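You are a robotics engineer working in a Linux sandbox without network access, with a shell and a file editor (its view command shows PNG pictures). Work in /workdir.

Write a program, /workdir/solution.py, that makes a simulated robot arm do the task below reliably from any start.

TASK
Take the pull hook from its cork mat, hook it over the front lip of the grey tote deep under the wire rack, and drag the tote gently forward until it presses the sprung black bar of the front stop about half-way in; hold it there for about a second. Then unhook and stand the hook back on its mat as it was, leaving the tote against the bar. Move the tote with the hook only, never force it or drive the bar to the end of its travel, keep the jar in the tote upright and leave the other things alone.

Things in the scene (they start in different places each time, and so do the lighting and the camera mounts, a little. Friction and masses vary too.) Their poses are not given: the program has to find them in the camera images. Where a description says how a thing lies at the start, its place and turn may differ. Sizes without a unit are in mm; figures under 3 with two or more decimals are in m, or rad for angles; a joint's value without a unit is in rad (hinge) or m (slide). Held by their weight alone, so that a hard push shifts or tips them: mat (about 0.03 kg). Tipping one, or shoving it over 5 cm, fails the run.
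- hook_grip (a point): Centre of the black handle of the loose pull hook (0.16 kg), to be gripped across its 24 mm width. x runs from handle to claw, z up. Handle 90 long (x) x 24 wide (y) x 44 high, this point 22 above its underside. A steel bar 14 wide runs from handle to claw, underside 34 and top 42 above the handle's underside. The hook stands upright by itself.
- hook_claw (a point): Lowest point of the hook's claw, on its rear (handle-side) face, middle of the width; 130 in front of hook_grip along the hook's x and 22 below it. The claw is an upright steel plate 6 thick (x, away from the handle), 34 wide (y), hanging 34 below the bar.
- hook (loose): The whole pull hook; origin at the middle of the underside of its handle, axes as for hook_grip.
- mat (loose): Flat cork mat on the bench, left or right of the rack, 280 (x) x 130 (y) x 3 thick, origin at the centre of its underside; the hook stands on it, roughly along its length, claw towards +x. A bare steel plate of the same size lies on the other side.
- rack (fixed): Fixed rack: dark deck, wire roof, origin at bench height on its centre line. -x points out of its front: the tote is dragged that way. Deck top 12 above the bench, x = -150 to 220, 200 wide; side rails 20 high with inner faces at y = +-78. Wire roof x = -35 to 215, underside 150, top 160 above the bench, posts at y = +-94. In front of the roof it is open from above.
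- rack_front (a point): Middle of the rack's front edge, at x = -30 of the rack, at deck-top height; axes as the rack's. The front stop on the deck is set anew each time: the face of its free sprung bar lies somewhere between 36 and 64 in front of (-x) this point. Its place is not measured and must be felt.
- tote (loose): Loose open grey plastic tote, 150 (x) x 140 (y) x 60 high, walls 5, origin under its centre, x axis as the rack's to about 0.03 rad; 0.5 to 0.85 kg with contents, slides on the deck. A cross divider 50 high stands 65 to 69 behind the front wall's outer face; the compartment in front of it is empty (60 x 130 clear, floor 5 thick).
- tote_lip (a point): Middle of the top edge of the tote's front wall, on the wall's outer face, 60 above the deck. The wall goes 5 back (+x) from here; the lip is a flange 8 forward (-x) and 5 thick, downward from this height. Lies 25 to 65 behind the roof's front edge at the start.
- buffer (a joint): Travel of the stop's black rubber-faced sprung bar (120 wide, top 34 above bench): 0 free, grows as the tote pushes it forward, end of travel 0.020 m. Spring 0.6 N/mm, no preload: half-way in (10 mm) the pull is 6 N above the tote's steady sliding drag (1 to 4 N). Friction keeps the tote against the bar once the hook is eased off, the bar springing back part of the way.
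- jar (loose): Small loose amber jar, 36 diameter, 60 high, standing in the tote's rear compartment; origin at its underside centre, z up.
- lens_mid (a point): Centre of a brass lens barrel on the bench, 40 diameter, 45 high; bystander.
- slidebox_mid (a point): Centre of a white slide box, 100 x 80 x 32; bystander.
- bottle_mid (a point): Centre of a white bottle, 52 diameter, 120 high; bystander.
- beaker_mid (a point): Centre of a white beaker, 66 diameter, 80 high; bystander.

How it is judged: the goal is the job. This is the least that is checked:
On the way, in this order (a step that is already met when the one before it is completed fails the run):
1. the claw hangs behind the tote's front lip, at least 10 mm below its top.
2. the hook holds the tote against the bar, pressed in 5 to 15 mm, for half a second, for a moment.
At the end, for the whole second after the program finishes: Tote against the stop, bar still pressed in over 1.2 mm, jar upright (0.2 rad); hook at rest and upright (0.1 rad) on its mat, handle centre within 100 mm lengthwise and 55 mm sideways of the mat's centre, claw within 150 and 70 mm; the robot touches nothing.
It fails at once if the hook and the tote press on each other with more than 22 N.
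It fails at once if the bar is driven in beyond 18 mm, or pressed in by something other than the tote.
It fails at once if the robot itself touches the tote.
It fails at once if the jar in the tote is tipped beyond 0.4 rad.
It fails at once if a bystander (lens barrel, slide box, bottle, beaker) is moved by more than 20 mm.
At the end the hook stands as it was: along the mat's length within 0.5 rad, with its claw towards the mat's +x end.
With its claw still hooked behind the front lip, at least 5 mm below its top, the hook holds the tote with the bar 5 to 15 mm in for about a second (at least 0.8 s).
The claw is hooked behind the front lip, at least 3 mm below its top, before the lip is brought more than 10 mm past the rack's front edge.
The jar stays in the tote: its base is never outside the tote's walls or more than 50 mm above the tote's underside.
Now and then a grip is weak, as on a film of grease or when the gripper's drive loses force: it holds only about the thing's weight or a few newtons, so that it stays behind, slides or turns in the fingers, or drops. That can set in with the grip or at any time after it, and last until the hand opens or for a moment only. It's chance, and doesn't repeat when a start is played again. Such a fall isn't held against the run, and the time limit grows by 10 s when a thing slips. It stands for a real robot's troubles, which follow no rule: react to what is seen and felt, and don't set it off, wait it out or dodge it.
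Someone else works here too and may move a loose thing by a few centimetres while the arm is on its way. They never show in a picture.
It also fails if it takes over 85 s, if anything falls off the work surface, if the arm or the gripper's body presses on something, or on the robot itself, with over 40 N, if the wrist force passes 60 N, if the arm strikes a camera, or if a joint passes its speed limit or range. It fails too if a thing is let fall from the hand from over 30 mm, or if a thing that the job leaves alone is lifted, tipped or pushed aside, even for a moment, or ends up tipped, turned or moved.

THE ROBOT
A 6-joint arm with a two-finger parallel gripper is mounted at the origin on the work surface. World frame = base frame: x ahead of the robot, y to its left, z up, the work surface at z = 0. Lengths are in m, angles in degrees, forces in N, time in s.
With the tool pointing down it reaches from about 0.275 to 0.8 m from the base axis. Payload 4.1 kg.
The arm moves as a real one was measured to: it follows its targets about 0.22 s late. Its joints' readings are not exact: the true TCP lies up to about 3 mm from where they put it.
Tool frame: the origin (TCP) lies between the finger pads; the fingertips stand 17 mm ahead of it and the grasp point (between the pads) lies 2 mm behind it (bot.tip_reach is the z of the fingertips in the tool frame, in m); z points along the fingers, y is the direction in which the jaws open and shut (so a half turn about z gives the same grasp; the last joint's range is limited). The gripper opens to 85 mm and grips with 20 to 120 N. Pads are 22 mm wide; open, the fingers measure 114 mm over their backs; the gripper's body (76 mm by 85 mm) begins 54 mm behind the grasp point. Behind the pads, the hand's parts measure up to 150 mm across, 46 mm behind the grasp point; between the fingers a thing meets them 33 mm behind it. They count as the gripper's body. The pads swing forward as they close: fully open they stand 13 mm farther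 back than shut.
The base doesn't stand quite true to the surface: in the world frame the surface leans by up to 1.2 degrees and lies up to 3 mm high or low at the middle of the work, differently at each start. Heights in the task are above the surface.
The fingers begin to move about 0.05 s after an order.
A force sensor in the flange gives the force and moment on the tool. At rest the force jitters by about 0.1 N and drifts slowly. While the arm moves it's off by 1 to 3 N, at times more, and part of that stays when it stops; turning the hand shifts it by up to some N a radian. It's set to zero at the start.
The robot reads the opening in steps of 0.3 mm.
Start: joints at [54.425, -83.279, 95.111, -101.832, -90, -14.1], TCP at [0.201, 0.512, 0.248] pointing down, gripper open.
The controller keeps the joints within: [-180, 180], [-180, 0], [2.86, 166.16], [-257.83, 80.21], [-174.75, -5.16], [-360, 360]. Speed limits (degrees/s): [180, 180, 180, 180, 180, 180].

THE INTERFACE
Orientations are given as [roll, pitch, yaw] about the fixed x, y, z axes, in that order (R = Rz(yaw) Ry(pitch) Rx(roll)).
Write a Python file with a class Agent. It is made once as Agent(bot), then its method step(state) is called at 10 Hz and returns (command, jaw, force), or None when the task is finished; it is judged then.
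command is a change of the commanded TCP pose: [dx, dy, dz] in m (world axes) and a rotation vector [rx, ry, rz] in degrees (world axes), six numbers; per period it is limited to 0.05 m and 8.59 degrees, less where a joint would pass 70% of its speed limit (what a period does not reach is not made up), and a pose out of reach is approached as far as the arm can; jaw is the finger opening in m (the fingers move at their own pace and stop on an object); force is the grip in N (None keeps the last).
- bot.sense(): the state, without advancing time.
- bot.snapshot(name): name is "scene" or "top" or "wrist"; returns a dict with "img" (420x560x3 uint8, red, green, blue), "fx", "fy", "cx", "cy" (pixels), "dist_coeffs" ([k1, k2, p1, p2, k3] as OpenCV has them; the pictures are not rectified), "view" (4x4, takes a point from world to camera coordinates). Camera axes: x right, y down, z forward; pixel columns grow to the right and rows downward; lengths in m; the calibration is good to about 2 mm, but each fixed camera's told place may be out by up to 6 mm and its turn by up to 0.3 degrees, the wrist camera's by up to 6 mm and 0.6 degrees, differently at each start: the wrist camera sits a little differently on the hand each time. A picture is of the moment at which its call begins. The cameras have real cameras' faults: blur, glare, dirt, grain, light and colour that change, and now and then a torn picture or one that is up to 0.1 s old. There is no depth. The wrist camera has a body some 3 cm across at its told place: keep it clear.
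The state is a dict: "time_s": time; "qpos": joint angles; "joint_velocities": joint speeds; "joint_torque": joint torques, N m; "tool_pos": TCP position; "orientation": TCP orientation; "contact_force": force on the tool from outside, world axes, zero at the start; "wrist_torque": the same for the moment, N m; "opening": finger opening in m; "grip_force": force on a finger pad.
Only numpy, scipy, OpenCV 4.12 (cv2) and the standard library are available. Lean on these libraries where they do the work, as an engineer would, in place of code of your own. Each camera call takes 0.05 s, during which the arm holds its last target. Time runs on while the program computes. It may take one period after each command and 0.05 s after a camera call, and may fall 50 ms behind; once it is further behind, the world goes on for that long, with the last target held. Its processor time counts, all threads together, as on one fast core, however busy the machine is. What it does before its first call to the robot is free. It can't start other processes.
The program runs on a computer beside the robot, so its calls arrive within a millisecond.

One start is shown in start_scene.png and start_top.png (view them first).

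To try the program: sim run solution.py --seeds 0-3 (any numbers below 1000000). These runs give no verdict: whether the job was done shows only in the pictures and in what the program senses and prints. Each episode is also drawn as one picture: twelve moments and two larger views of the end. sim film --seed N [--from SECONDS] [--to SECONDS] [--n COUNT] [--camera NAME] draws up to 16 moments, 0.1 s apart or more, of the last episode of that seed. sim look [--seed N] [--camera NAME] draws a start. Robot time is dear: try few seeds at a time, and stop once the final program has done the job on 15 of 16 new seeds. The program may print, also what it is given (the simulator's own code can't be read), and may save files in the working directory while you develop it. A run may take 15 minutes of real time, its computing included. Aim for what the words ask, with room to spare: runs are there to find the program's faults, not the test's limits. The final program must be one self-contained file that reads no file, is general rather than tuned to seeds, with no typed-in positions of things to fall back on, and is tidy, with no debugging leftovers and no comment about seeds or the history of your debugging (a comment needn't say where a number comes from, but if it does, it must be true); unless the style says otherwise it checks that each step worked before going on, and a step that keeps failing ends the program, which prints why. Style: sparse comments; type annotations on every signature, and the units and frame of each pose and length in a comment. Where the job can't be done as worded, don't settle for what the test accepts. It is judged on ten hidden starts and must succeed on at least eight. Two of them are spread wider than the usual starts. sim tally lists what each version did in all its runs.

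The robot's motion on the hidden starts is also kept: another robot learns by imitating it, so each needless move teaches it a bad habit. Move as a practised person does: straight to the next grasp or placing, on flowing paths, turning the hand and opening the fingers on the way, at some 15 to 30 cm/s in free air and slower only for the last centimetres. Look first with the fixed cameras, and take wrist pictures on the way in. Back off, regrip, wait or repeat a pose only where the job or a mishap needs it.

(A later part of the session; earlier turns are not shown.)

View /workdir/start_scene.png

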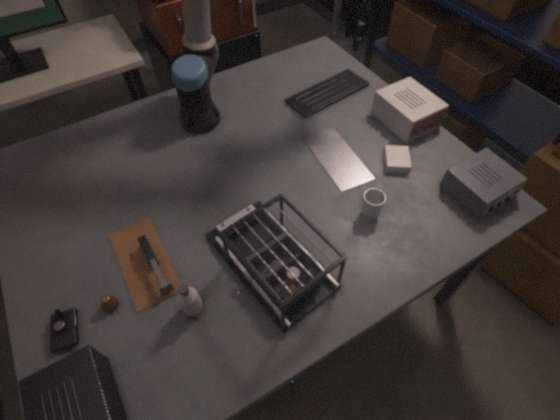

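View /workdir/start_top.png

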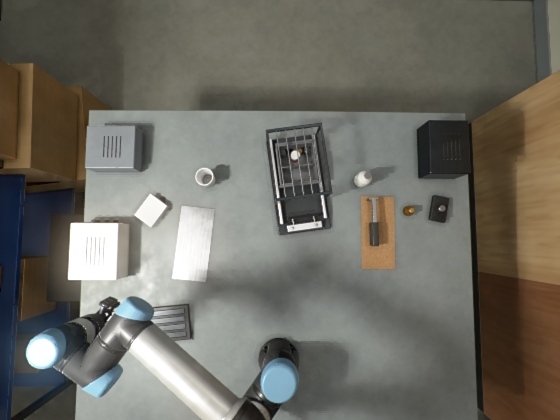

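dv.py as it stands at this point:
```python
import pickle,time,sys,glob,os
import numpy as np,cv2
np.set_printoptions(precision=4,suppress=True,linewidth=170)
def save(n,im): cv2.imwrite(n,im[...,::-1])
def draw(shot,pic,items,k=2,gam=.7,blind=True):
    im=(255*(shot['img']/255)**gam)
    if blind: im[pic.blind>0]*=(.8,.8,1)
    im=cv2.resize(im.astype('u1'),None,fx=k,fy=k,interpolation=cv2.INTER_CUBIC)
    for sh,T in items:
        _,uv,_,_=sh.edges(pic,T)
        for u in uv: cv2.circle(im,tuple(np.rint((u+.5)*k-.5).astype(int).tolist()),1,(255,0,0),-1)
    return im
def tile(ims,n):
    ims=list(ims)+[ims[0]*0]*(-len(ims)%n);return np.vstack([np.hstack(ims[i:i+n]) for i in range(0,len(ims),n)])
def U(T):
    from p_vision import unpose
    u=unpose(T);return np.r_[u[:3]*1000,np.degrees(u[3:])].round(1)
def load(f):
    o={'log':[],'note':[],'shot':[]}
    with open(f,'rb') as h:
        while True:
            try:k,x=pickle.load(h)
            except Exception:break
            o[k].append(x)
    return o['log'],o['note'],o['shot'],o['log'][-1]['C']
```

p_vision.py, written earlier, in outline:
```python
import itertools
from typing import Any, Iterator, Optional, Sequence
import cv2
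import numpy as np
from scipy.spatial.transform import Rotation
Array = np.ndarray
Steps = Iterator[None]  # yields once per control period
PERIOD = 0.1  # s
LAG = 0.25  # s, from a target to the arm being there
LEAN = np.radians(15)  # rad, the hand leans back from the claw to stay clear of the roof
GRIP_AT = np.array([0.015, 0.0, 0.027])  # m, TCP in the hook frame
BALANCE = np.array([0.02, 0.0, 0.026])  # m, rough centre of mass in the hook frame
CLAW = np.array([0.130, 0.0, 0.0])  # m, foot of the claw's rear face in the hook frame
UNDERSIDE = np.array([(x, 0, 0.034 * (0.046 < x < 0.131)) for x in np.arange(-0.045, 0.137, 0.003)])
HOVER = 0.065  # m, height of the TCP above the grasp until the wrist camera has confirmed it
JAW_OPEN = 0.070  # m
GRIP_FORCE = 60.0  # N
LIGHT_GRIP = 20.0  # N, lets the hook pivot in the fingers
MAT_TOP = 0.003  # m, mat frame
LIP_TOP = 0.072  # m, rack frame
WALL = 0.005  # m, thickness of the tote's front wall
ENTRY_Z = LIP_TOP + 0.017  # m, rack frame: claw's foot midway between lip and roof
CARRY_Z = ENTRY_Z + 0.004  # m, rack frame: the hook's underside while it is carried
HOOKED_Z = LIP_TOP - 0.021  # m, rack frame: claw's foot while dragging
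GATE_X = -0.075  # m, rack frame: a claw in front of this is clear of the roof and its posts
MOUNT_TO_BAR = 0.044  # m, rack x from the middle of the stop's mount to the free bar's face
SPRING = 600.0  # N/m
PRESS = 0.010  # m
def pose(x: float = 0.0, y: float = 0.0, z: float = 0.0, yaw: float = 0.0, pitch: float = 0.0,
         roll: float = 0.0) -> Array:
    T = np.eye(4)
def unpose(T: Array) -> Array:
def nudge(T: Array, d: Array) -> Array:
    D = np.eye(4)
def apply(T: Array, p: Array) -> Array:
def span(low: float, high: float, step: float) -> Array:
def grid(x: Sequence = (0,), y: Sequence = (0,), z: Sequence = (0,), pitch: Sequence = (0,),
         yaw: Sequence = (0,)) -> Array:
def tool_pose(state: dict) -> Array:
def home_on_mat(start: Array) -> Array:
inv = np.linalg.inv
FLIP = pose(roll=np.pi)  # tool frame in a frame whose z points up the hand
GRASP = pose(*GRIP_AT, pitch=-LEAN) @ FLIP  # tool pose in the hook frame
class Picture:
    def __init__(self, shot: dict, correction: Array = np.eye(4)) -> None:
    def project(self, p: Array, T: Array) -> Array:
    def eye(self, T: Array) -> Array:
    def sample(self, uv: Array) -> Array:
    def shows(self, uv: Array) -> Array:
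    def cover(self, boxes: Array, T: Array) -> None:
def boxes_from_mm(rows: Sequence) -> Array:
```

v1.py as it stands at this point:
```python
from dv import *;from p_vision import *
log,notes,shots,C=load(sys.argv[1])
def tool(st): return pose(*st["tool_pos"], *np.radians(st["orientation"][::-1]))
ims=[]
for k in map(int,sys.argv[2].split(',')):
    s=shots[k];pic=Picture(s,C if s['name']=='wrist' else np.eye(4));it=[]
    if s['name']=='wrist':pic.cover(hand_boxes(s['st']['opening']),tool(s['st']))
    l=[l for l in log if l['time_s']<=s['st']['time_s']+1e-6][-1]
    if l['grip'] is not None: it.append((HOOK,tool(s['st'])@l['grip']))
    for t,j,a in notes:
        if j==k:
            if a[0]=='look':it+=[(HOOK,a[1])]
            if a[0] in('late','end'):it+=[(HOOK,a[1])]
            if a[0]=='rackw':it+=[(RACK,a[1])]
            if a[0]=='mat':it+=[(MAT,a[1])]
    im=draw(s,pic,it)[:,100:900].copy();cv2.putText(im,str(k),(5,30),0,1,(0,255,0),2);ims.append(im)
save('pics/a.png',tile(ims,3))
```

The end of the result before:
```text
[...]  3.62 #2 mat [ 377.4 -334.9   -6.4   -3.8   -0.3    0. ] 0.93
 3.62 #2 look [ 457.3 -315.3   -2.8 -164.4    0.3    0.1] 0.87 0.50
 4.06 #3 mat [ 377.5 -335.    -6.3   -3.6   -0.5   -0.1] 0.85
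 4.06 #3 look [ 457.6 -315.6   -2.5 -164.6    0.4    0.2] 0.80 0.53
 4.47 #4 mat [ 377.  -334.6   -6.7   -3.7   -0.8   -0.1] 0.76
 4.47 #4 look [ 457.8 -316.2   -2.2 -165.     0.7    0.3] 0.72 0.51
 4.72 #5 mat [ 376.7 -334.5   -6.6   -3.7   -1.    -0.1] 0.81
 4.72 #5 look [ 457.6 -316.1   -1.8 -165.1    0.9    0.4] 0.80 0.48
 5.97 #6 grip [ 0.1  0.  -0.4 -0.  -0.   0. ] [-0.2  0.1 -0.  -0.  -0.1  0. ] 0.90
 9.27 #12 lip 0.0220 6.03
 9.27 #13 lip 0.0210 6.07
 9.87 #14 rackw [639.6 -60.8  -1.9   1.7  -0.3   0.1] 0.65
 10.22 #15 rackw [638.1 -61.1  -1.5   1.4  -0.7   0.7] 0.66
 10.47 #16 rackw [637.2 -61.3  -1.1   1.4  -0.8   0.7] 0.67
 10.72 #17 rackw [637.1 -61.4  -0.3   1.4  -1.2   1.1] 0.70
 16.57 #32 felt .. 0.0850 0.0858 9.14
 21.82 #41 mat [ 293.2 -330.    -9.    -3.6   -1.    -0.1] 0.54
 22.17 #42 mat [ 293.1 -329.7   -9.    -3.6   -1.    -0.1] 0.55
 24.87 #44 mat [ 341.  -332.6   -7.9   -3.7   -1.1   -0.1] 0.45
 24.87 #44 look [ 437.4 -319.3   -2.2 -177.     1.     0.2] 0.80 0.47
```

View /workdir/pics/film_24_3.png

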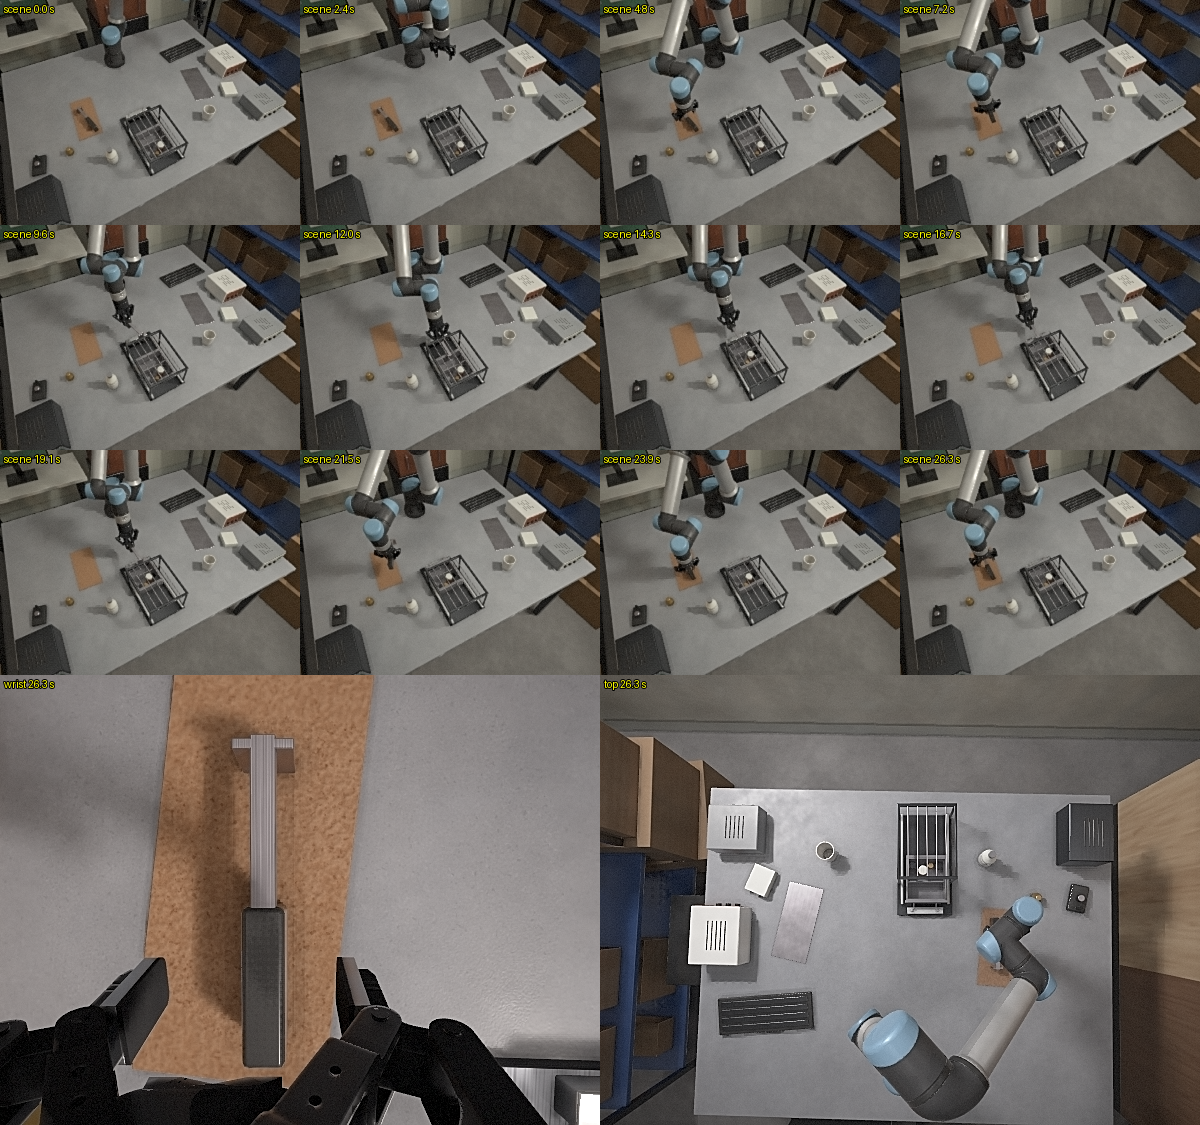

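```bash
cd /workdir; export OPENBLAS_NUM_THREADS=1; cat > rods.py <<'E'
from dv import *;from p_vision import *
def ro(s,pic,T,z,x,y=(-.075,.075),res=.0004):
    xs=np.arange(x[1],x[0],-res);ys=np.arange(y[1],y[0],-res);Y,X=np.meshgrid(ys,xs)
    uv=pic.project(np.stack([X,Y,X*0+z],-1),T).astype('f4');im=s['img'].astype('f4');im=cv2.remap(im,uv,None,cv2.INTER_CUBIC);im=(255*(im.clip(0)/im.max())**.6).astype('u1')
    im[::25,::5]=(255,0,0);return im
rows=[];P=np.full((300,0,3),255,'u1')
for f in sys.argv[1:]:
    log,notes,shots,C=load(f)
    fe=[n for n in notes if n[2][0]=='felt']
    if not fe:continue
    t,k,a=fe[-1];rack=log[-1]['rack'];mo=[n for n in notes if n[2][0]=='rack'][-1][2][3]
    k0=[n for n in notes if n[2][0]=='rackw'][0][1]+1
    row=[ro(shots[j],Picture(shots[j],C),rack,.03,(mo-.02,mo+.08)) for j in(k0,k,min(k+4,len(shots)-1))]
    L=[l for l in log if t-5<l['time_s']<t];x=np.array([-apply(inv(rack)@l['hook'],CLAW)[0] for l in L])
    F=np.array([l['contact_force']@rack[:3,:3] for l in L]);M=np.array([l['wrist_torque']@rack[:3,:3] for l in L])
    im=np.full((250,600,3),255,'u1');X=lambda v:int(400+(v-a[2])*12000)
    for v,sc,c in((F[:,0],14,(255,0,0)),(-M[:,1],80,(0,0,255)),(-F[:,2],14,(0,160,0))):
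        b=np.median(v[(x>a[2]-.03)&(x<a[2]-.005)]) if ((x>a[2]-.03)&(x<a[2]-.005)).any() else v[0]
        for xi,vi in zip(x,v):cv2.circle(im,(X(xi),int(170-(vi-b)*sc)),2,c,-1)
    for d in np.arange(-.03,.0151,.005):im[::4,X(a[2]+d)]=150
    im[:,X(a[2])]=0;im[:,X(a[3])]=(255,0,255);cv2.putText(im,f[7:-4],(5,20),0,.6,(0,0,0))
    rows.append(np.hstack([r[:250] for r in row]+[im]))
save('pics/b.png',np.vstack(rows))
E
python3 rods.py data/r_*; python3 v1.py data/r_18617_126744.pkl 6,28,31,36,44,52
```

View /workdir/pics/b.png

View /workdir/pics/a.png

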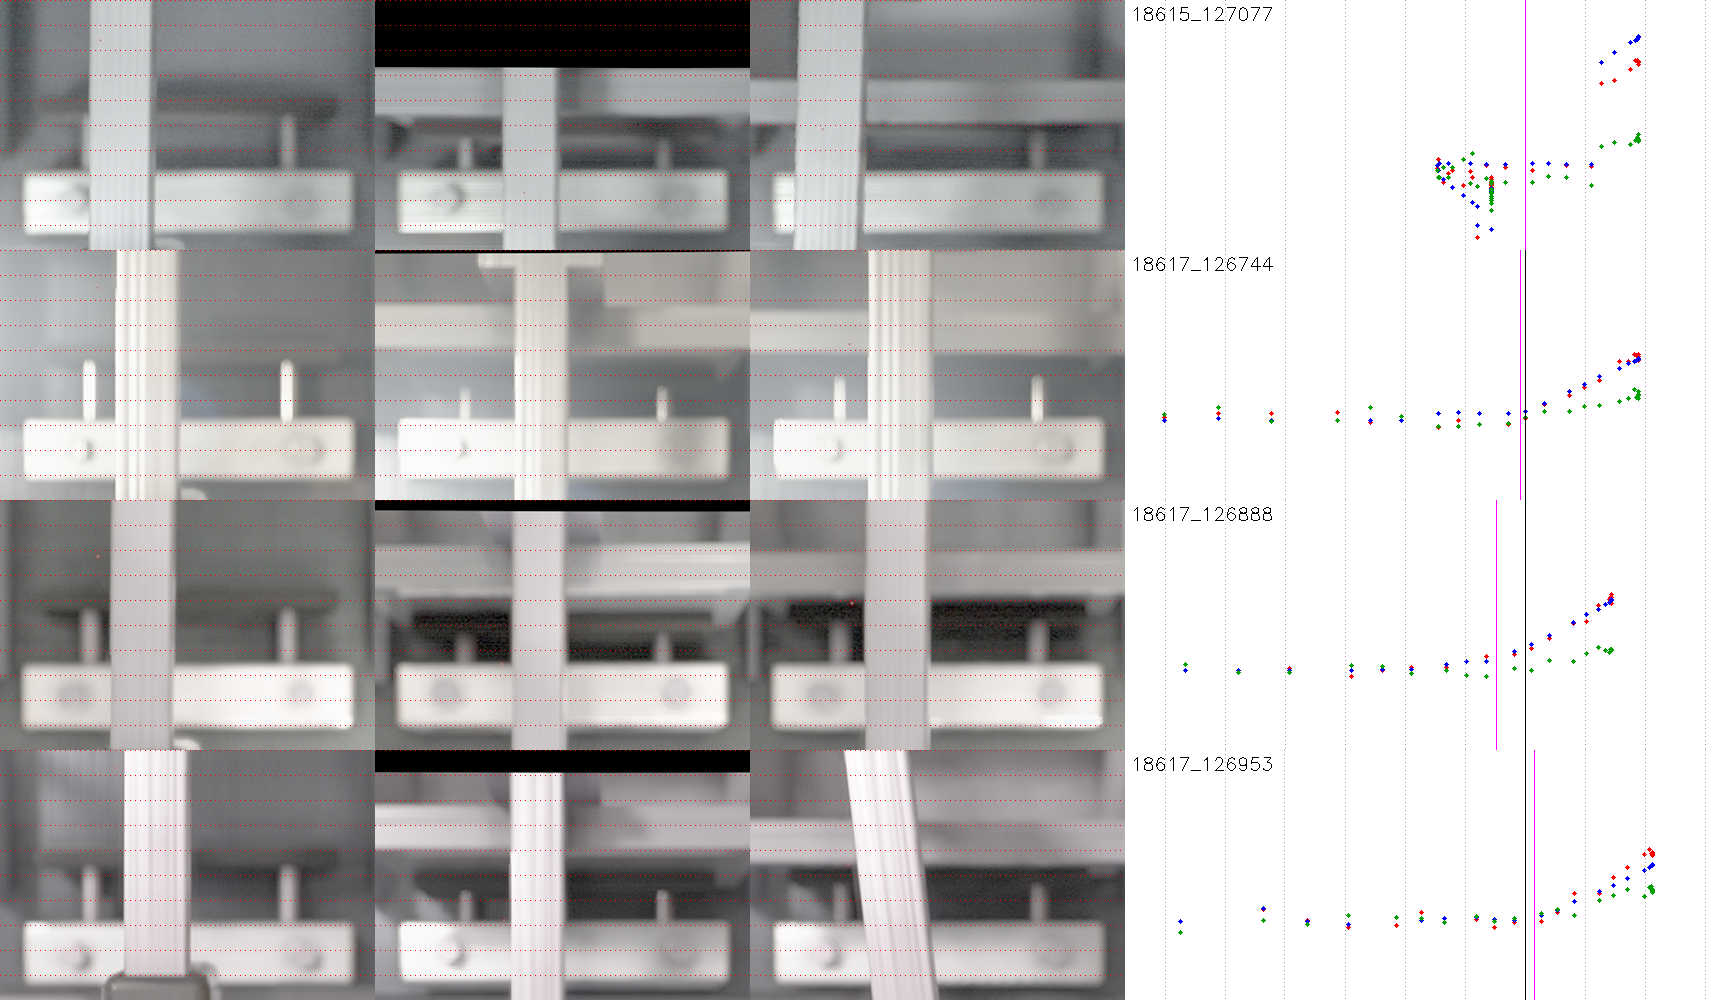

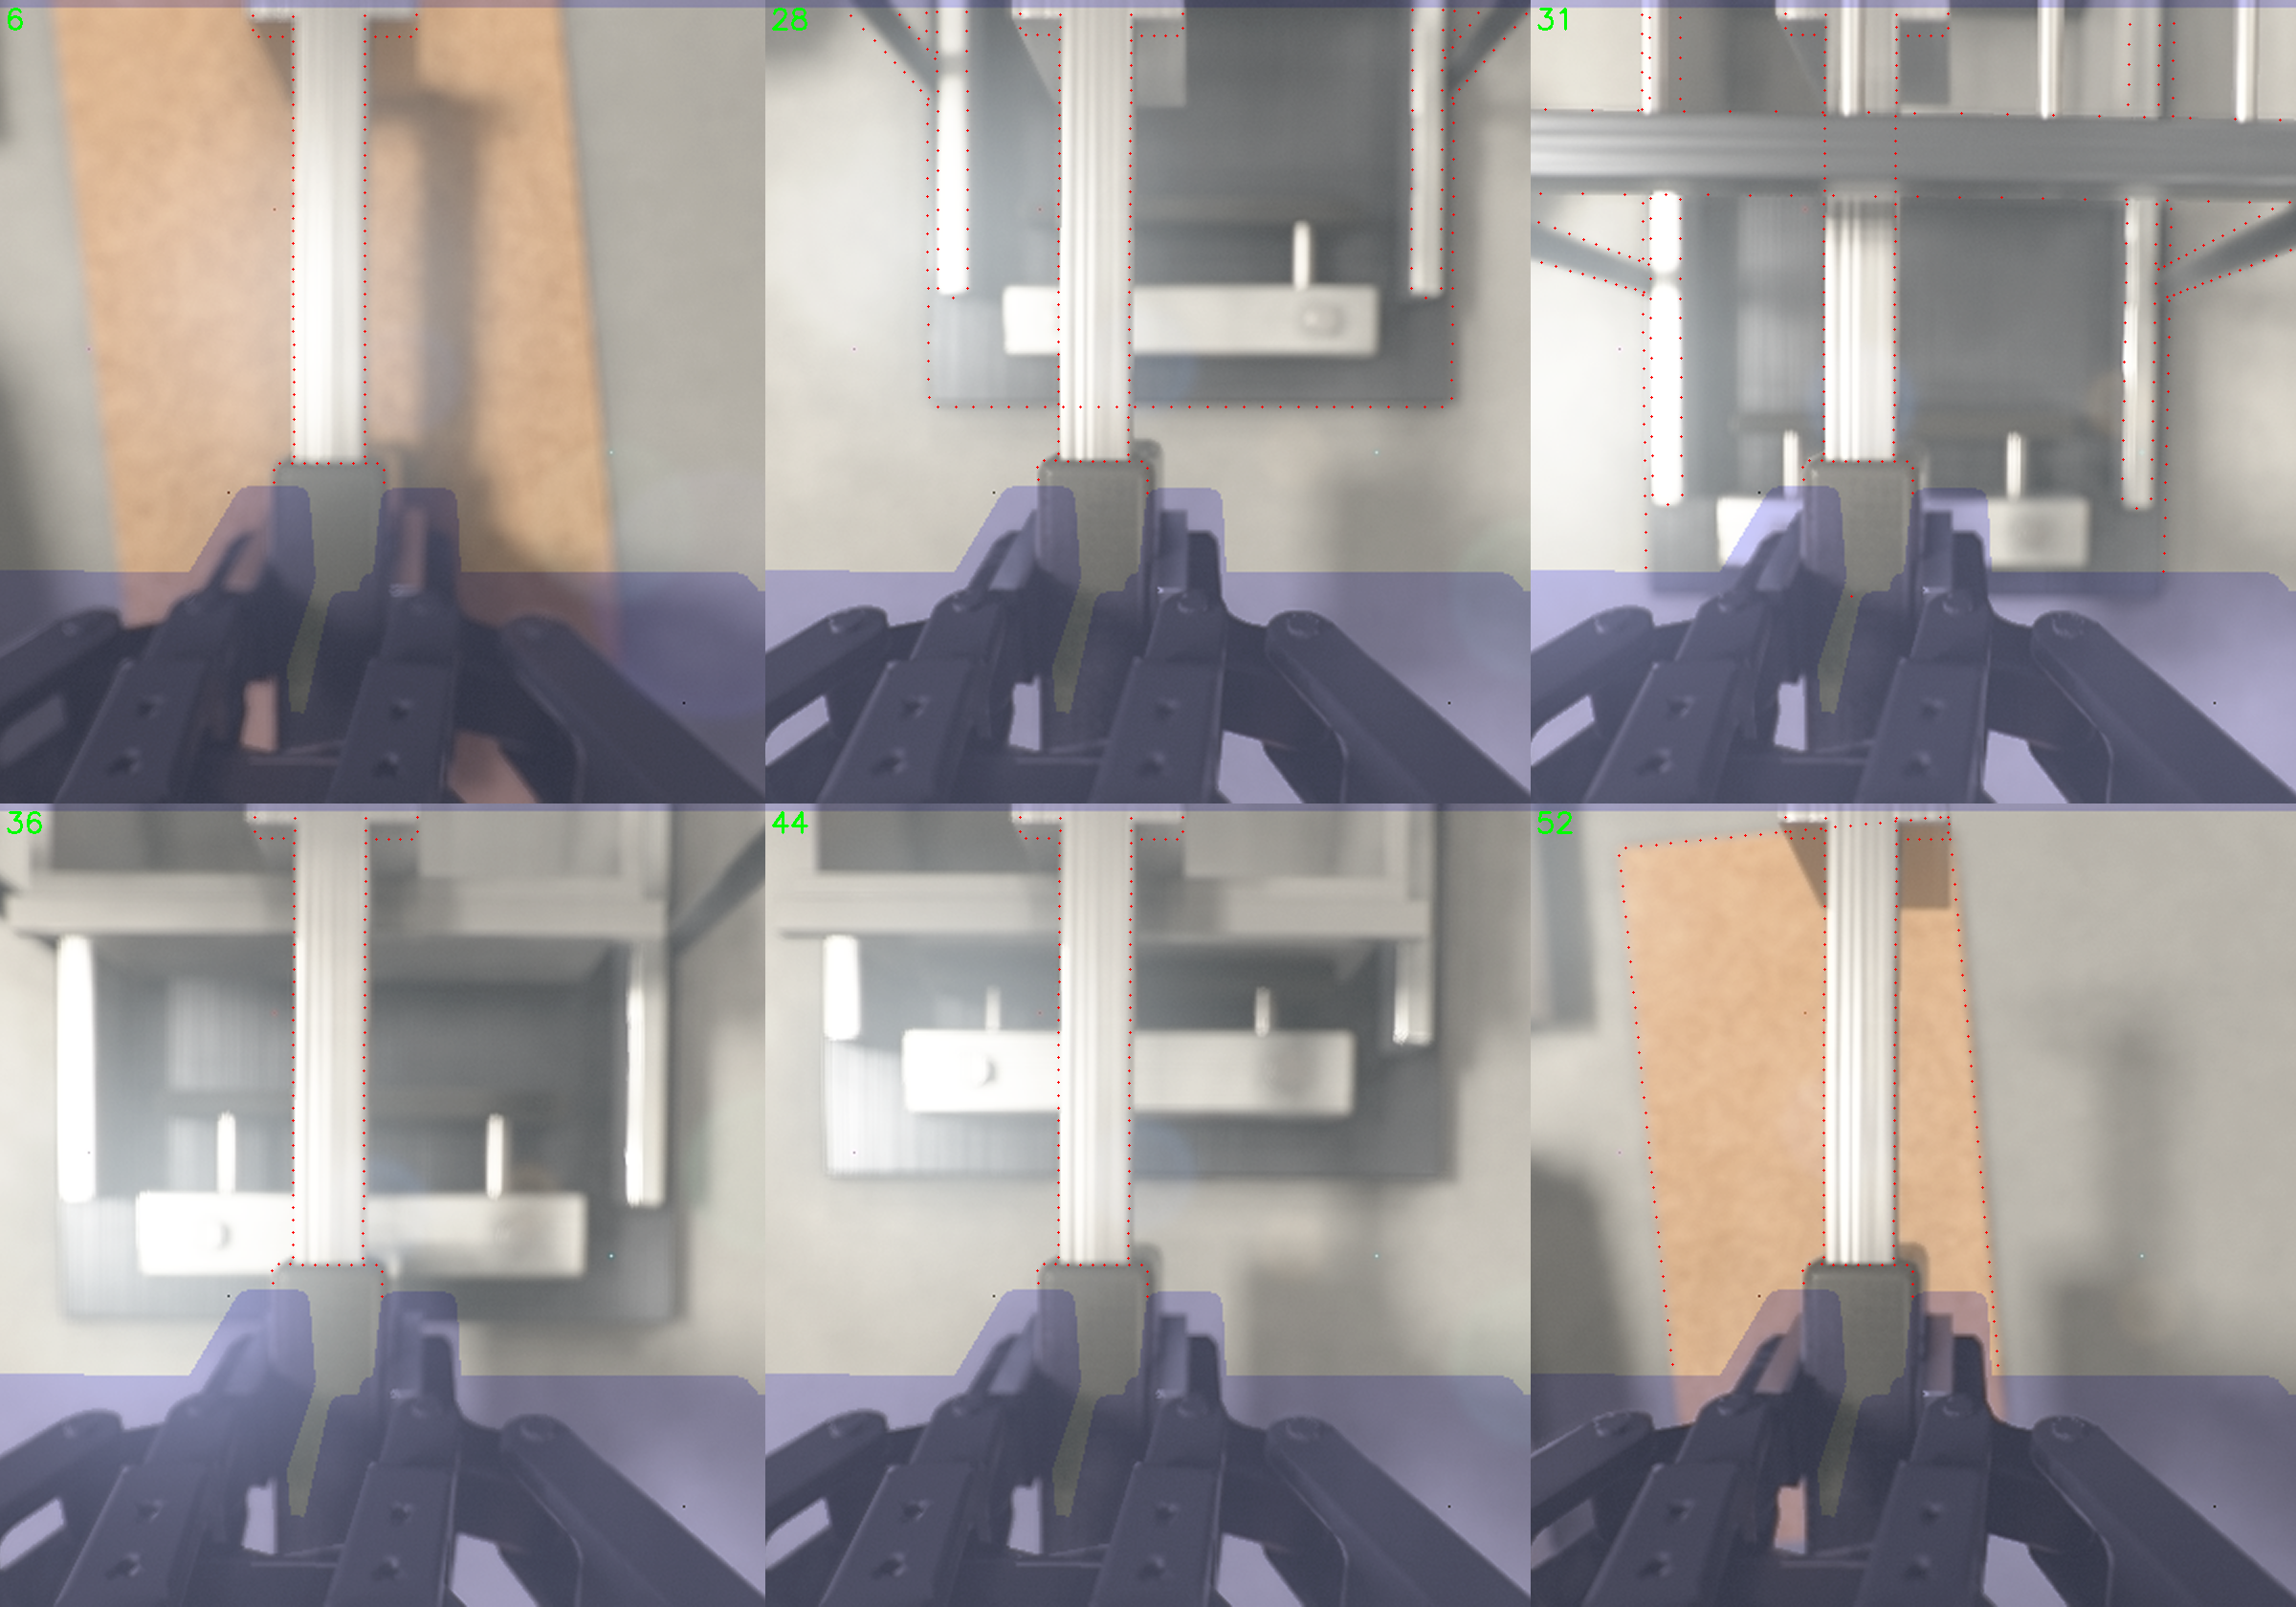

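```bash
cd /workdir; export OPENBLAS_NUM_THREADS=1; cat > ts.py <<'E'
from dv import *;from p_vision import *
log,notes,shots,C=load(sys.argv[1]);a,b=map(float,sys.argv[2:4])
for l in log:
    if a<l['time_s']<b:
        r=l['rack'];print('%.2f'%l['time_s'],'tcp',(apply(inv(r),l['tool_pos'])*1000).round(1),l['orientation'][1:].round(1),'claw',(apply(inv(r)@l['hook'],CLAW)*1000).round(1),'F',(l['contact_force']@r[:3,:3]).round(1),(l['wrist_torque']@r[:3,:3]).round(2),round(l['opening']*1000,1),round(l['grip_force']),'lip %.0f cpu %.2f'%(l['lip']*1000,l['cpu']))
E
python3 ts.py data/r_18615_127077.pkl 10 19; python3 v1.py data/r_18615_127077.pkl 25,27,28,30,31,33
```

View /workdir/pics/a.png

```text
10.13 tcp [-168.6    0.1   77.6] [-14.3   7.5] claw [-52.3   0.   51.1] F [-0.6  0.  -2.6] [ 0.02 -0.32  0.  ] 23.4 51 lip -50 cpu 0.00
10.23 tcp [-172.8    0.1   77.6] [-14.3   7.5] claw [-56.5   0.   51.1] F [-1.2  0.1 -2.5] [ 0.  -0.3 -0. ] 23.4 51 lip -50 cpu 0.00
10.33 tcp [-176.9    0.1   77.6] [-14.3   7.5] claw [-60.6   0.   51.1] F [-0.8  0.  -3.2] [ 0.   -0.29 -0.01] 23.4 51 lip -66 cpu 0.06
10.48 tcp [-181.9    0.2   77.6] [-14.3   7.5] claw [-65.6   0.   51.1] F [-0.4  0.5 -2.4] [ 0.02 -0.32  0.02] 23.4 51 lip -66 cpu 0.00
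10.58 tcp [-184.4    0.2   77.6] [-14.3   7.5] claw [-68.1   0.   51.1] F [-0.6  0.6 -3.3] [ 0.02 -0.31  0.01] 23.4 51 lip -66 cpu 0.00
10.68 tcp [-186.7    0.1   77.6] [-14.3   7.5] claw [-70.4   0.   51.1] F [-1.4 -0.2 -2.9] [ 0.   -0.31 -0.01] 23.4 51 lip -75 cpu 0.07
10.83 tcp [-189.6    0.2   77.6] [-14.3   7.5] claw [-73.3   0.1  51.1] F [-0.8  0.7 -3. ] [ 0.03 -0.31  0.  ] 23.4 51 lip -75 cpu 0.00
10.93 tcp [-191.2    0.2   77.6] [-14.3   7.5] claw [-74.9   0.1  51.1] F [-1.   0.2 -3. ] [ 0.02 -0.32  0.01] 23.4 51 lip -75 cpu 0.00
11.03 tcp [-192.9    0.2   77.6] [-14.3   7.5] claw [-76.6   0.1  51.1] F [-0.8  0.6 -2.7] [ 0.02 -0.31  0.01] 23.4 51 lip -82 cpu 0.06
11.18 tcp [-195.3    0.2   77.6] [-14.3   7.5] claw [-79.    0.1  51.1] F [-0.9  0.3 -2.8] [ 0.02 -0.33  0.01] 23.4 51 lip -82 cpu 0.00
11.28 tcp [-196.7    0.2   77.6] [-14.3   7.5] claw [-80.3   0.1  51.1] F [-0.3 -0.2 -3.3] [-0.01 -0.45 -0.  ] 23.4 51 lip -82 cpu 0.00
11.38 tcp [-198.2    0.2   77.6] [-14.3   7.5] claw [-81.8   0.1  51.1] F [ 0.5  0.3 -2.9] [ 0.   -0.5   0.03] 23.4 51 lip -87 cpu 0.05
11.53 tcp [-200.2    0.2   77.6] [-14.3   7.5] claw [-83.9   0.1  51.2] F [ 0.  -0.3 -2.6] [ 0.03 -0.51  0.04] 23.4 50 lip -87 cpu 0.00
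11.63 tcp [-201.5    0.2   77.6] [-14.3   7.5] claw [-85.1   0.1  51.2] F [-0.5  0.4 -2.7] [ 0.04 -0.5   0.05] 23.4 49 lip -87 cpu 0.00
11.73 tcp [-202.8    0.2   77.6] [-14.3   7.5] claw [-82.4   0.3  49.5] F [-0.1  0.2 -3.1] [ 0.06 -0.5   0.05] 23.4 48 lip -87 cpu 0.10
11.93 tcp [-204.9    0.2   77.7] [-14.3   7.5] claw [-83.8   0.2  49.5] F [ 1.4 -0.1 -2.8] [ 0.03 -0.81  0.04] 23.2 61 lip -87 cpu 0.00
12.03 tcp [-205.6    0.2   77.7] [-14.3   7.5] claw [-84.4   0.3  49.6] F [ 2.  -0.3 -2.9] [ 0.03 -0.87  0.02] 23.2 61 lip -87 cpu 0.00
12.13 tcp [-206.1    0.2   77.7] [-14.3   7.5] claw [-85.    0.3  49.6] F [ 1.6  0.  -3.1] [ 0.02 -0.92  0.02] 23.2 61 lip -87 cpu 0.09
12.28 tcp [-206.6    0.2   77.7] [-14.3   7.5] claw [-85.5   0.2  49.6] F [ 2.1  0.2 -3. ] [-0.01 -0.98  0.01] 23.2 61 lip -87 cpu 0.00
12.38 tcp [-206.6    0.2   77.4] [-14.4   7.5] claw [-85.5   0.2  49.4] F [ 0.   0.2 -2. ] [ 0.07 -0.66  0.05] 23.2 61 lip -87 cpu 0.00
12.48 tcp [-206.5    0.2   75.9] [-14.6   7.5] claw [-85.3   0.2  48.3] F [-5.1  0.7 -1.4] [ 0.01  0.53 -0.01] 23.2 61 lip -87 cpu 0.00
12.58 tcp [-205.7    0.1   72.7] [-15.2   7.5] claw [-84.2   0.2  46.3] F [-4.4  1.1 -1.9] [ 0.01  0.54 -0.01] 23.2 61 lip -87 cpu 0.00
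12.68 tcp [-204.5    0.1   67.9] [-16.    7.5] claw [-82.6   0.1  43.3] F [-5.1  0.1 -1.5] [ 0.    0.58 -0.02] 23.2 61 lip -87 cpu 0.00
12.78 tcp [-203.2    0.1   62.6] [-16.9   7.4] claw [-80.9   0.2  40. ] F [-5.5  0.2 -2.3] [ 0.01  0.63 -0.02] 23.2 61 lip -87 cpu 0.00
12.88 tcp [-202.     0.    58.4] [-17.7   7.4] claw [-79.5   0.1  37.4] F [-8.7  0.6  3.7] [0.1  0.44 0.04] 23.2 62 lip -87 cpu 0.00
12.98 tcp [-201.4   -0.    55. ] [-18.1   7.4] claw [-78.7   0.   35. ] F [-7.3 -0.1  3.3] [0.1  0.25 0.01] 23.2 62 lip -87 cpu 0.00
13.08 tcp [-201.   -0.   52.] [-18.3   7.5] claw [-78.2   0.   32.4] F [-6.2  1.4  3.1] [ 0.07 -0.12  0.02] 23.2 61 lip -87 cpu 0.00
13.18 tcp [-200.7   -0.1   49.1] [-18.5   7.5] claw [-77.8   0.   29.8] F [-3.5  1.   3.7] [ 0.04 -0.8  -0.  ] 23.2 61 lip -87 cpu 0.00
13.28 tcp [-200.5   -0.1   46.5] [-18.5   7.5] claw [-77.6  -0.   27.4] F [-2.5  0.7  3.4] [-0.08 -0.74 -0.08] 23.2 61 lip -87 cpu 0.00
13.38 tcp [-200.5   -0.1   44.6] [-18.5   7.5] claw [-77.6  -0.   25.4] F [-3.   0.3  3. ] [-0.08 -0.72 -0.08] 23.2 61 lip -87 cpu 0.00
13.48 tcp [-200.5   -0.1   43.4] [-18.5   7.5] claw [-76.6   0.3  41.6] F [-4.3  0.2  5.9] [-0.04 -0.93 -0.03] 23.2 61 lip -87 cpu 0.00
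13.58 tcp [-200.8    0.1   42.6] [-18.5   7.4] claw [-76.6   0.3  41.6] F [-5.8  0.3 -1.1] [ 0.03  0.58 -0.01] 29.2 0 lip -87 cpu 0.00
13.68 tcp [-201.     0.2   42.4] [-18.4   7.4] claw [-76.6   0.3  41.6] F [-4.8  0.3 -1.1] [ 0.01  0.53 -0.02] 43.8 0 lip -87 cpu 0.03
13.78 tcp [-201.     0.2   42.9] [-18.4   7.4] claw [-76.6   0.3  41.6] F [-4.9  0.4 -1.3] [ 0.01  0.54 -0.03] 58.7 0 lip -87 cpu 0.00
13.88 tcp [-201.     0.2   43.7] [-18.4   7.4] claw [-76.6   0.3  41.6] F [-4.8  0.2 -1.5] [ 0.02  0.55 -0.02] 69.8 0 lip -87 cpu 0.00
13.98 tcp [-201.1    0.2   46.6] [-18.4   7.4] claw [-76.6   0.3  41.6] F [-4.9  0.6 -1.1] [ 0.    0.56 -0.02] 70.1 0 lip -87 cpu 0.00
14.08 tcp [-201.1    0.1   54. ] [-18.4   7.4] claw [-76.6   0.3  41.6] F [-4.2  0.2 -1.6] [ 0.01  0.57 -0.02] 70.1 0 lip -87 cpu 0.00
14.18 tcp [-200.9   -0.2   67. ] [-18.4   7.4] claw [-76.6   0.3  41.6] F [-3.  -0.7 -0.6] [ 0.01  0.58 -0.01] 70.1 0 lip -87 cpu 0.00
14.28 tcp [-200.4   -0.6   84.6] [-18.3   7.5] claw [-76.6   0.3  41.6] F [-5.8  0.3 -0.9] [ 0.01  0.55 -0.03] 70.1 0 lip -87 cpu 0.00
14.38 tcp [-199.8   -0.8  103.8] [-18.2   7.5] claw [-76.6   0.3  41.6] F [-5.5  0.1  0.1] [-0.    0.52 -0.02] 70.1 0 lip -87 cpu 0.00
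14.48 tcp [-199.1   -0.7  120.9] [-18.    7.6] claw [-76.6   0.3  41.6] F [-5.8  1.3 -1.4] [ 0.01  0.5  -0.02] 70.1 0 lip -87 cpu 0.00
14.58 tcp [-198.3   -0.4  133.1] [-17.6   7.7] claw [-76.6   0.3  41.6] F [-5.2  1.2 -0.5] [-0.    0.49 -0.02] 70.1 0 lip -87 cpu 0.00
14.68 tcp [-197.4   -0.1  140. ] [-17.3   7.7] claw [-76.6   0.3  41.6] F [-4.7  0.3 -0.5] [ 0.01  0.48 -0.02] 70.1 0 lip -87 cpu 0.00
14.78 tcp [-196.7    0.1  143.2] [-17.    7.8] claw [-76.7   0.5  42.2] F [-4.7 -0.1 -0.8] [ 0.01  0.49 -0.01] 70.1 0 lip -87 cpu 0.34
15.08 tcp [-195.9    0.2  145.3] [-16.7   7.9] claw [-76.7   0.5  42.2] F [-5.1 -0.1 -0.8] [ 0.01  0.49 -0.03] 70.1 0 lip -87 cpu 0.00
15.18 tcp [-195.9    0.2  144.3] [-16.7   7.9] claw [-76.7   0.5  42.2] F [-5.   0.1 -0.7] [-0.01  0.47 -0.02] 70.1 0 lip -87 cpu 0.00
15.28 tcp [-195.7    0.2  139.7] [-16.8   7.9] claw [-76.7   0.6  42. ] F [-5.2  1.  -0.3] [ 0.    0.45 -0.01] 70.1 0 lip -87 cpu 0.23
15.52 tcp [-195.6    0.4  122.3] [-16.7   7.8] claw [-76.7   0.6  42. ] F [-5.1  0.7 -0.4] [ 0.01  0.47 -0.02] 70.1 0 lip -87 cpu 0.00
15.62 tcp [-195.5    0.5  115.8] [-16.7   7.8] claw [-76.7   0.6  42. ] F [-5.5  0.2 -0.8] [ 0.01  0.48 -0.02] 70.1 0 lip -87 cpu 0.08
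15.77 tcp [-195.5    0.7  106.4] [-16.7   7.8] claw [-76.7   0.6  42. ] F [-4.6  1.1 -1.6] [ 0.01  0.48 -0.01] 70.1 0 lip -87 cpu 0.00
15.87 tcp [-195.3    0.6  100.1] [-16.7   7.8] claw [-76.7   0.6  42. ] F [-5.4 -0.4 -0. ] [ 0.01  0.46 -0.03] 70.1 0 lip -87 cpu 0.00
15.97 tcp [-195.1    0.6   91.1] [-16.7   7.7] claw [-76.7   0.6  42. ] F [-5.2 -0.2  0.5] [-0.    0.46 -0.03] 70.1 0 lip -87 cpu 0.00
16.07 tcp [-194.9    0.5   79.4] [-16.7   7.7] claw [-76.7   0.6  42. ] F [-5.5 -0.  -1.6] [ 0.    0.48 -0.02] 70.1 0 lip -87 cpu 0.00
16.17 tcp [-194.7    0.5   67. ] [-16.7   7.7] claw [-76.7   0.6  42. ] F [-5.   1.7 -0.2] [ 0.01  0.49 -0.01] 70.1 0 lip -87 cpu 0.00
16.27 tcp [-194.7    0.6   56.2] [-16.7   7.7] claw [-76.7   0.6  42. ] F [-4.8  1.6 -1.4] [ 0.    0.49 -0.  ] 70.1 0 lip -87 cpu 0.00
16.37 tcp [-194.8    0.7   48.5] [-16.7   7.7] claw [-76.7   0.6  42. ] F [-5.2 -0.  -1. ] [ 0.01  0.49 -0.03] 70.1 0 lip -87 cpu 0.00
16.47 tcp [-194.9    0.8   44.3] [-16.7   7.7] claw [-76.7   0.6  42. ] F [-4.9  0.4 -1.5] [ 0.    0.49 -0.02] 64.3 0 lip -87 cpu 0.00
16.57 tcp [-194.9    0.9   42.3] [-16.7   7.7] claw [-76.7   0.6  42. ] F [-5.3  0.4 -0.9] [ 0.01  0.49 -0.02] 49.4 0 lip -87 cpu 0.00
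16.67 tcp [-194.9    0.9   41.5] [-16.7   7.7] claw [-76.7   0.6  42. ] F [-5.2  0.4 -0.5] [ 0.    0.48 -0.03] 34.3 0 lip -87 cpu 0.00
16.77 tcp [-194.8    0.9   41.3] [-16.7   7.7] claw [-76.7   0.6  42. ] F [-10.1   3.8   9.3] [0.89 0.97 0.36] 23.2 58 lip -87 cpu 0.00
16.87 tcp [-194.7    0.9   41.2] [-16.7   7.7] claw [-75.5   1.6  41.5] F [-11.7   4.6  11.7] [1.1  1.26 0.41] 23.2 58 lip -87 cpu 0.02
17.02 tcp [-194.7    0.9   41.2] [-16.7   7.7] claw [-75.5   1.6  41.5] F [-12.4   5.   12.2] [1.15 1.34 0.43] 23.2 59 lip -87 cpu 0.00
17.12 tcp [-194.8    1.    41.3] [-16.7   7.7] claw [-75.5   1.6  41.4] F [-9.   3.3  5.2] [0.7  0.91 0.32] 23.2 58 lip -87 cpu 0.00
17.22 tcp [-194.8    0.9   42.1] [-16.2   7.7] claw [-75.5   1.6  41.3] F [-6.7  1.1 -1.3] [0.1  0.68 0.05] 23.2 59 lip -87 cpu 0.00
17.32 tcp [-194.4    0.7   44.6] [-15.2   7.6] claw [-75.1   1.4  41.7] F [-4.6  0.1 -3.6] [ 0.    0.63 -0.01] 23.2 59 lip -87 cpu 0.00
17.42 tcp [-193.4    0.4   49.2] [-13.4   7.6] claw [-74.4   1.   42.6] F [-5.2  0.3 -3.1] [ 0.    0.53 -0.01] 23.2 59 lip -87 cpu 0.00
17.52 tcp [-192.1   -0.    55.6] [-11.1   7.6] claw [-73.4   0.6  44.2] F [-4.1  0.4 -2.6] [ 0.    0.44 -0.03] 23.2 59 lip -87 cpu 0.00
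17.62 tcp [-190.8   -0.4   62.7] [-8.6  7.6] claw [-72.7   0.2  46. ] F [-5.   0.9 -2.6] [-0.    0.33 -0.02] 23.2 59 lip -87 cpu 0.00
17.72 tcp [-189.7   -0.6   69.2] [-6.4  7.7] claw [-72.3   0.   47.9] F [-3.3  1.3 -1.9] [-0.01  0.22 -0.01] 23.2 59 lip -87 cpu 0.00
17.82 tcp [-189.    -0.7   73.9] [-4.8  7.7] claw [-72.2  -0.   49.4] F [-4.   0.3 -2.4] [ 0.    0.17 -0.02] 23.2 59 lip -87 cpu 0.00
17.92 tcp [-188.7   -0.7   76.6] [-3.9  7.7] claw [-72.4   0.   50.3] F [-3.6  0.4 -1.9] [ 0.01  0.13 -0.02] 23.2 59 lip -87 cpu 0.00
18.02 tcp [-189.2   -0.7   77.8] [-3.4  7.7] claw [-73.1   0.   50.6] F [-4.4  0.5 -1.9] [ 0.01  0.14 -0.02] 23.2 59 lip -87 cpu 0.14
18.17 tcp [-190.9   -0.7   78.5] [-3.2  7.7] claw [-74.9   0.   50.8] F [-4.2 -0.  -1.5] [-0.    0.13 -0.02] 23.2 59 lip -87 cpu 0.00
18.27 tcp [-192.3   -0.7   78.6] [-3.1  7.7] claw [-76.3   0.1  50.8] F [-3.8  0.  -1.8] [-0.01  0.15 -0.03] 23.2 59 lip -87 cpu 0.00
18.37 tcp [-193.8   -0.7   78.7] [-3.1  7.7] claw [-77.9   0.1  50.9] F [-3.9  0.2 -1.5] [ 0.01  0.15 -0.02] 23.2 59 lip -87 cpu 0.06
18.52 tcp [-196.1   -0.7   78.7] [-3.1  7.7] claw [-80.1   0.1  50.9] F [-4.2  0.5 -1.5] [ 0.01  0.14 -0.01] 23.2 59 lip -87 cpu 0.00
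18.62 tcp [-197.5   -0.7   78.7] [-3.1  7.7] claw [-81.5   0.1  50.9] F [-3.6  0.5 -1.9] [ 0.01  0.14 -0.02] 23.2 59 lip -87 cpu 0.00
18.72 tcp [-198.9   -0.7   78.7] [-3.1  7.7] claw [-83.    0.1  50.9] F [-3.8 -0.2 -1.9] [ 0.    0.14 -0.02] 23.2 59 lip -88 cpu 0.06
18.87 tcp [-201.    -0.7   78.7] [-3.1  7.7] claw [-85.    0.1  50.9] F [-3.9 -0.1 -1.3] [ 0.    0.15 -0.01] 23.2 59 lip -88 cpu 0.00
18.97 tcp [-201.9   -0.7   78.9] [-3.2  7.7] claw [-85.9   0.1  51.1] F [ 2.1 -0.  -4.1] [ 0.02 -1.13 -0.04] 23.2 59 lip -88 cpu 0.00
```

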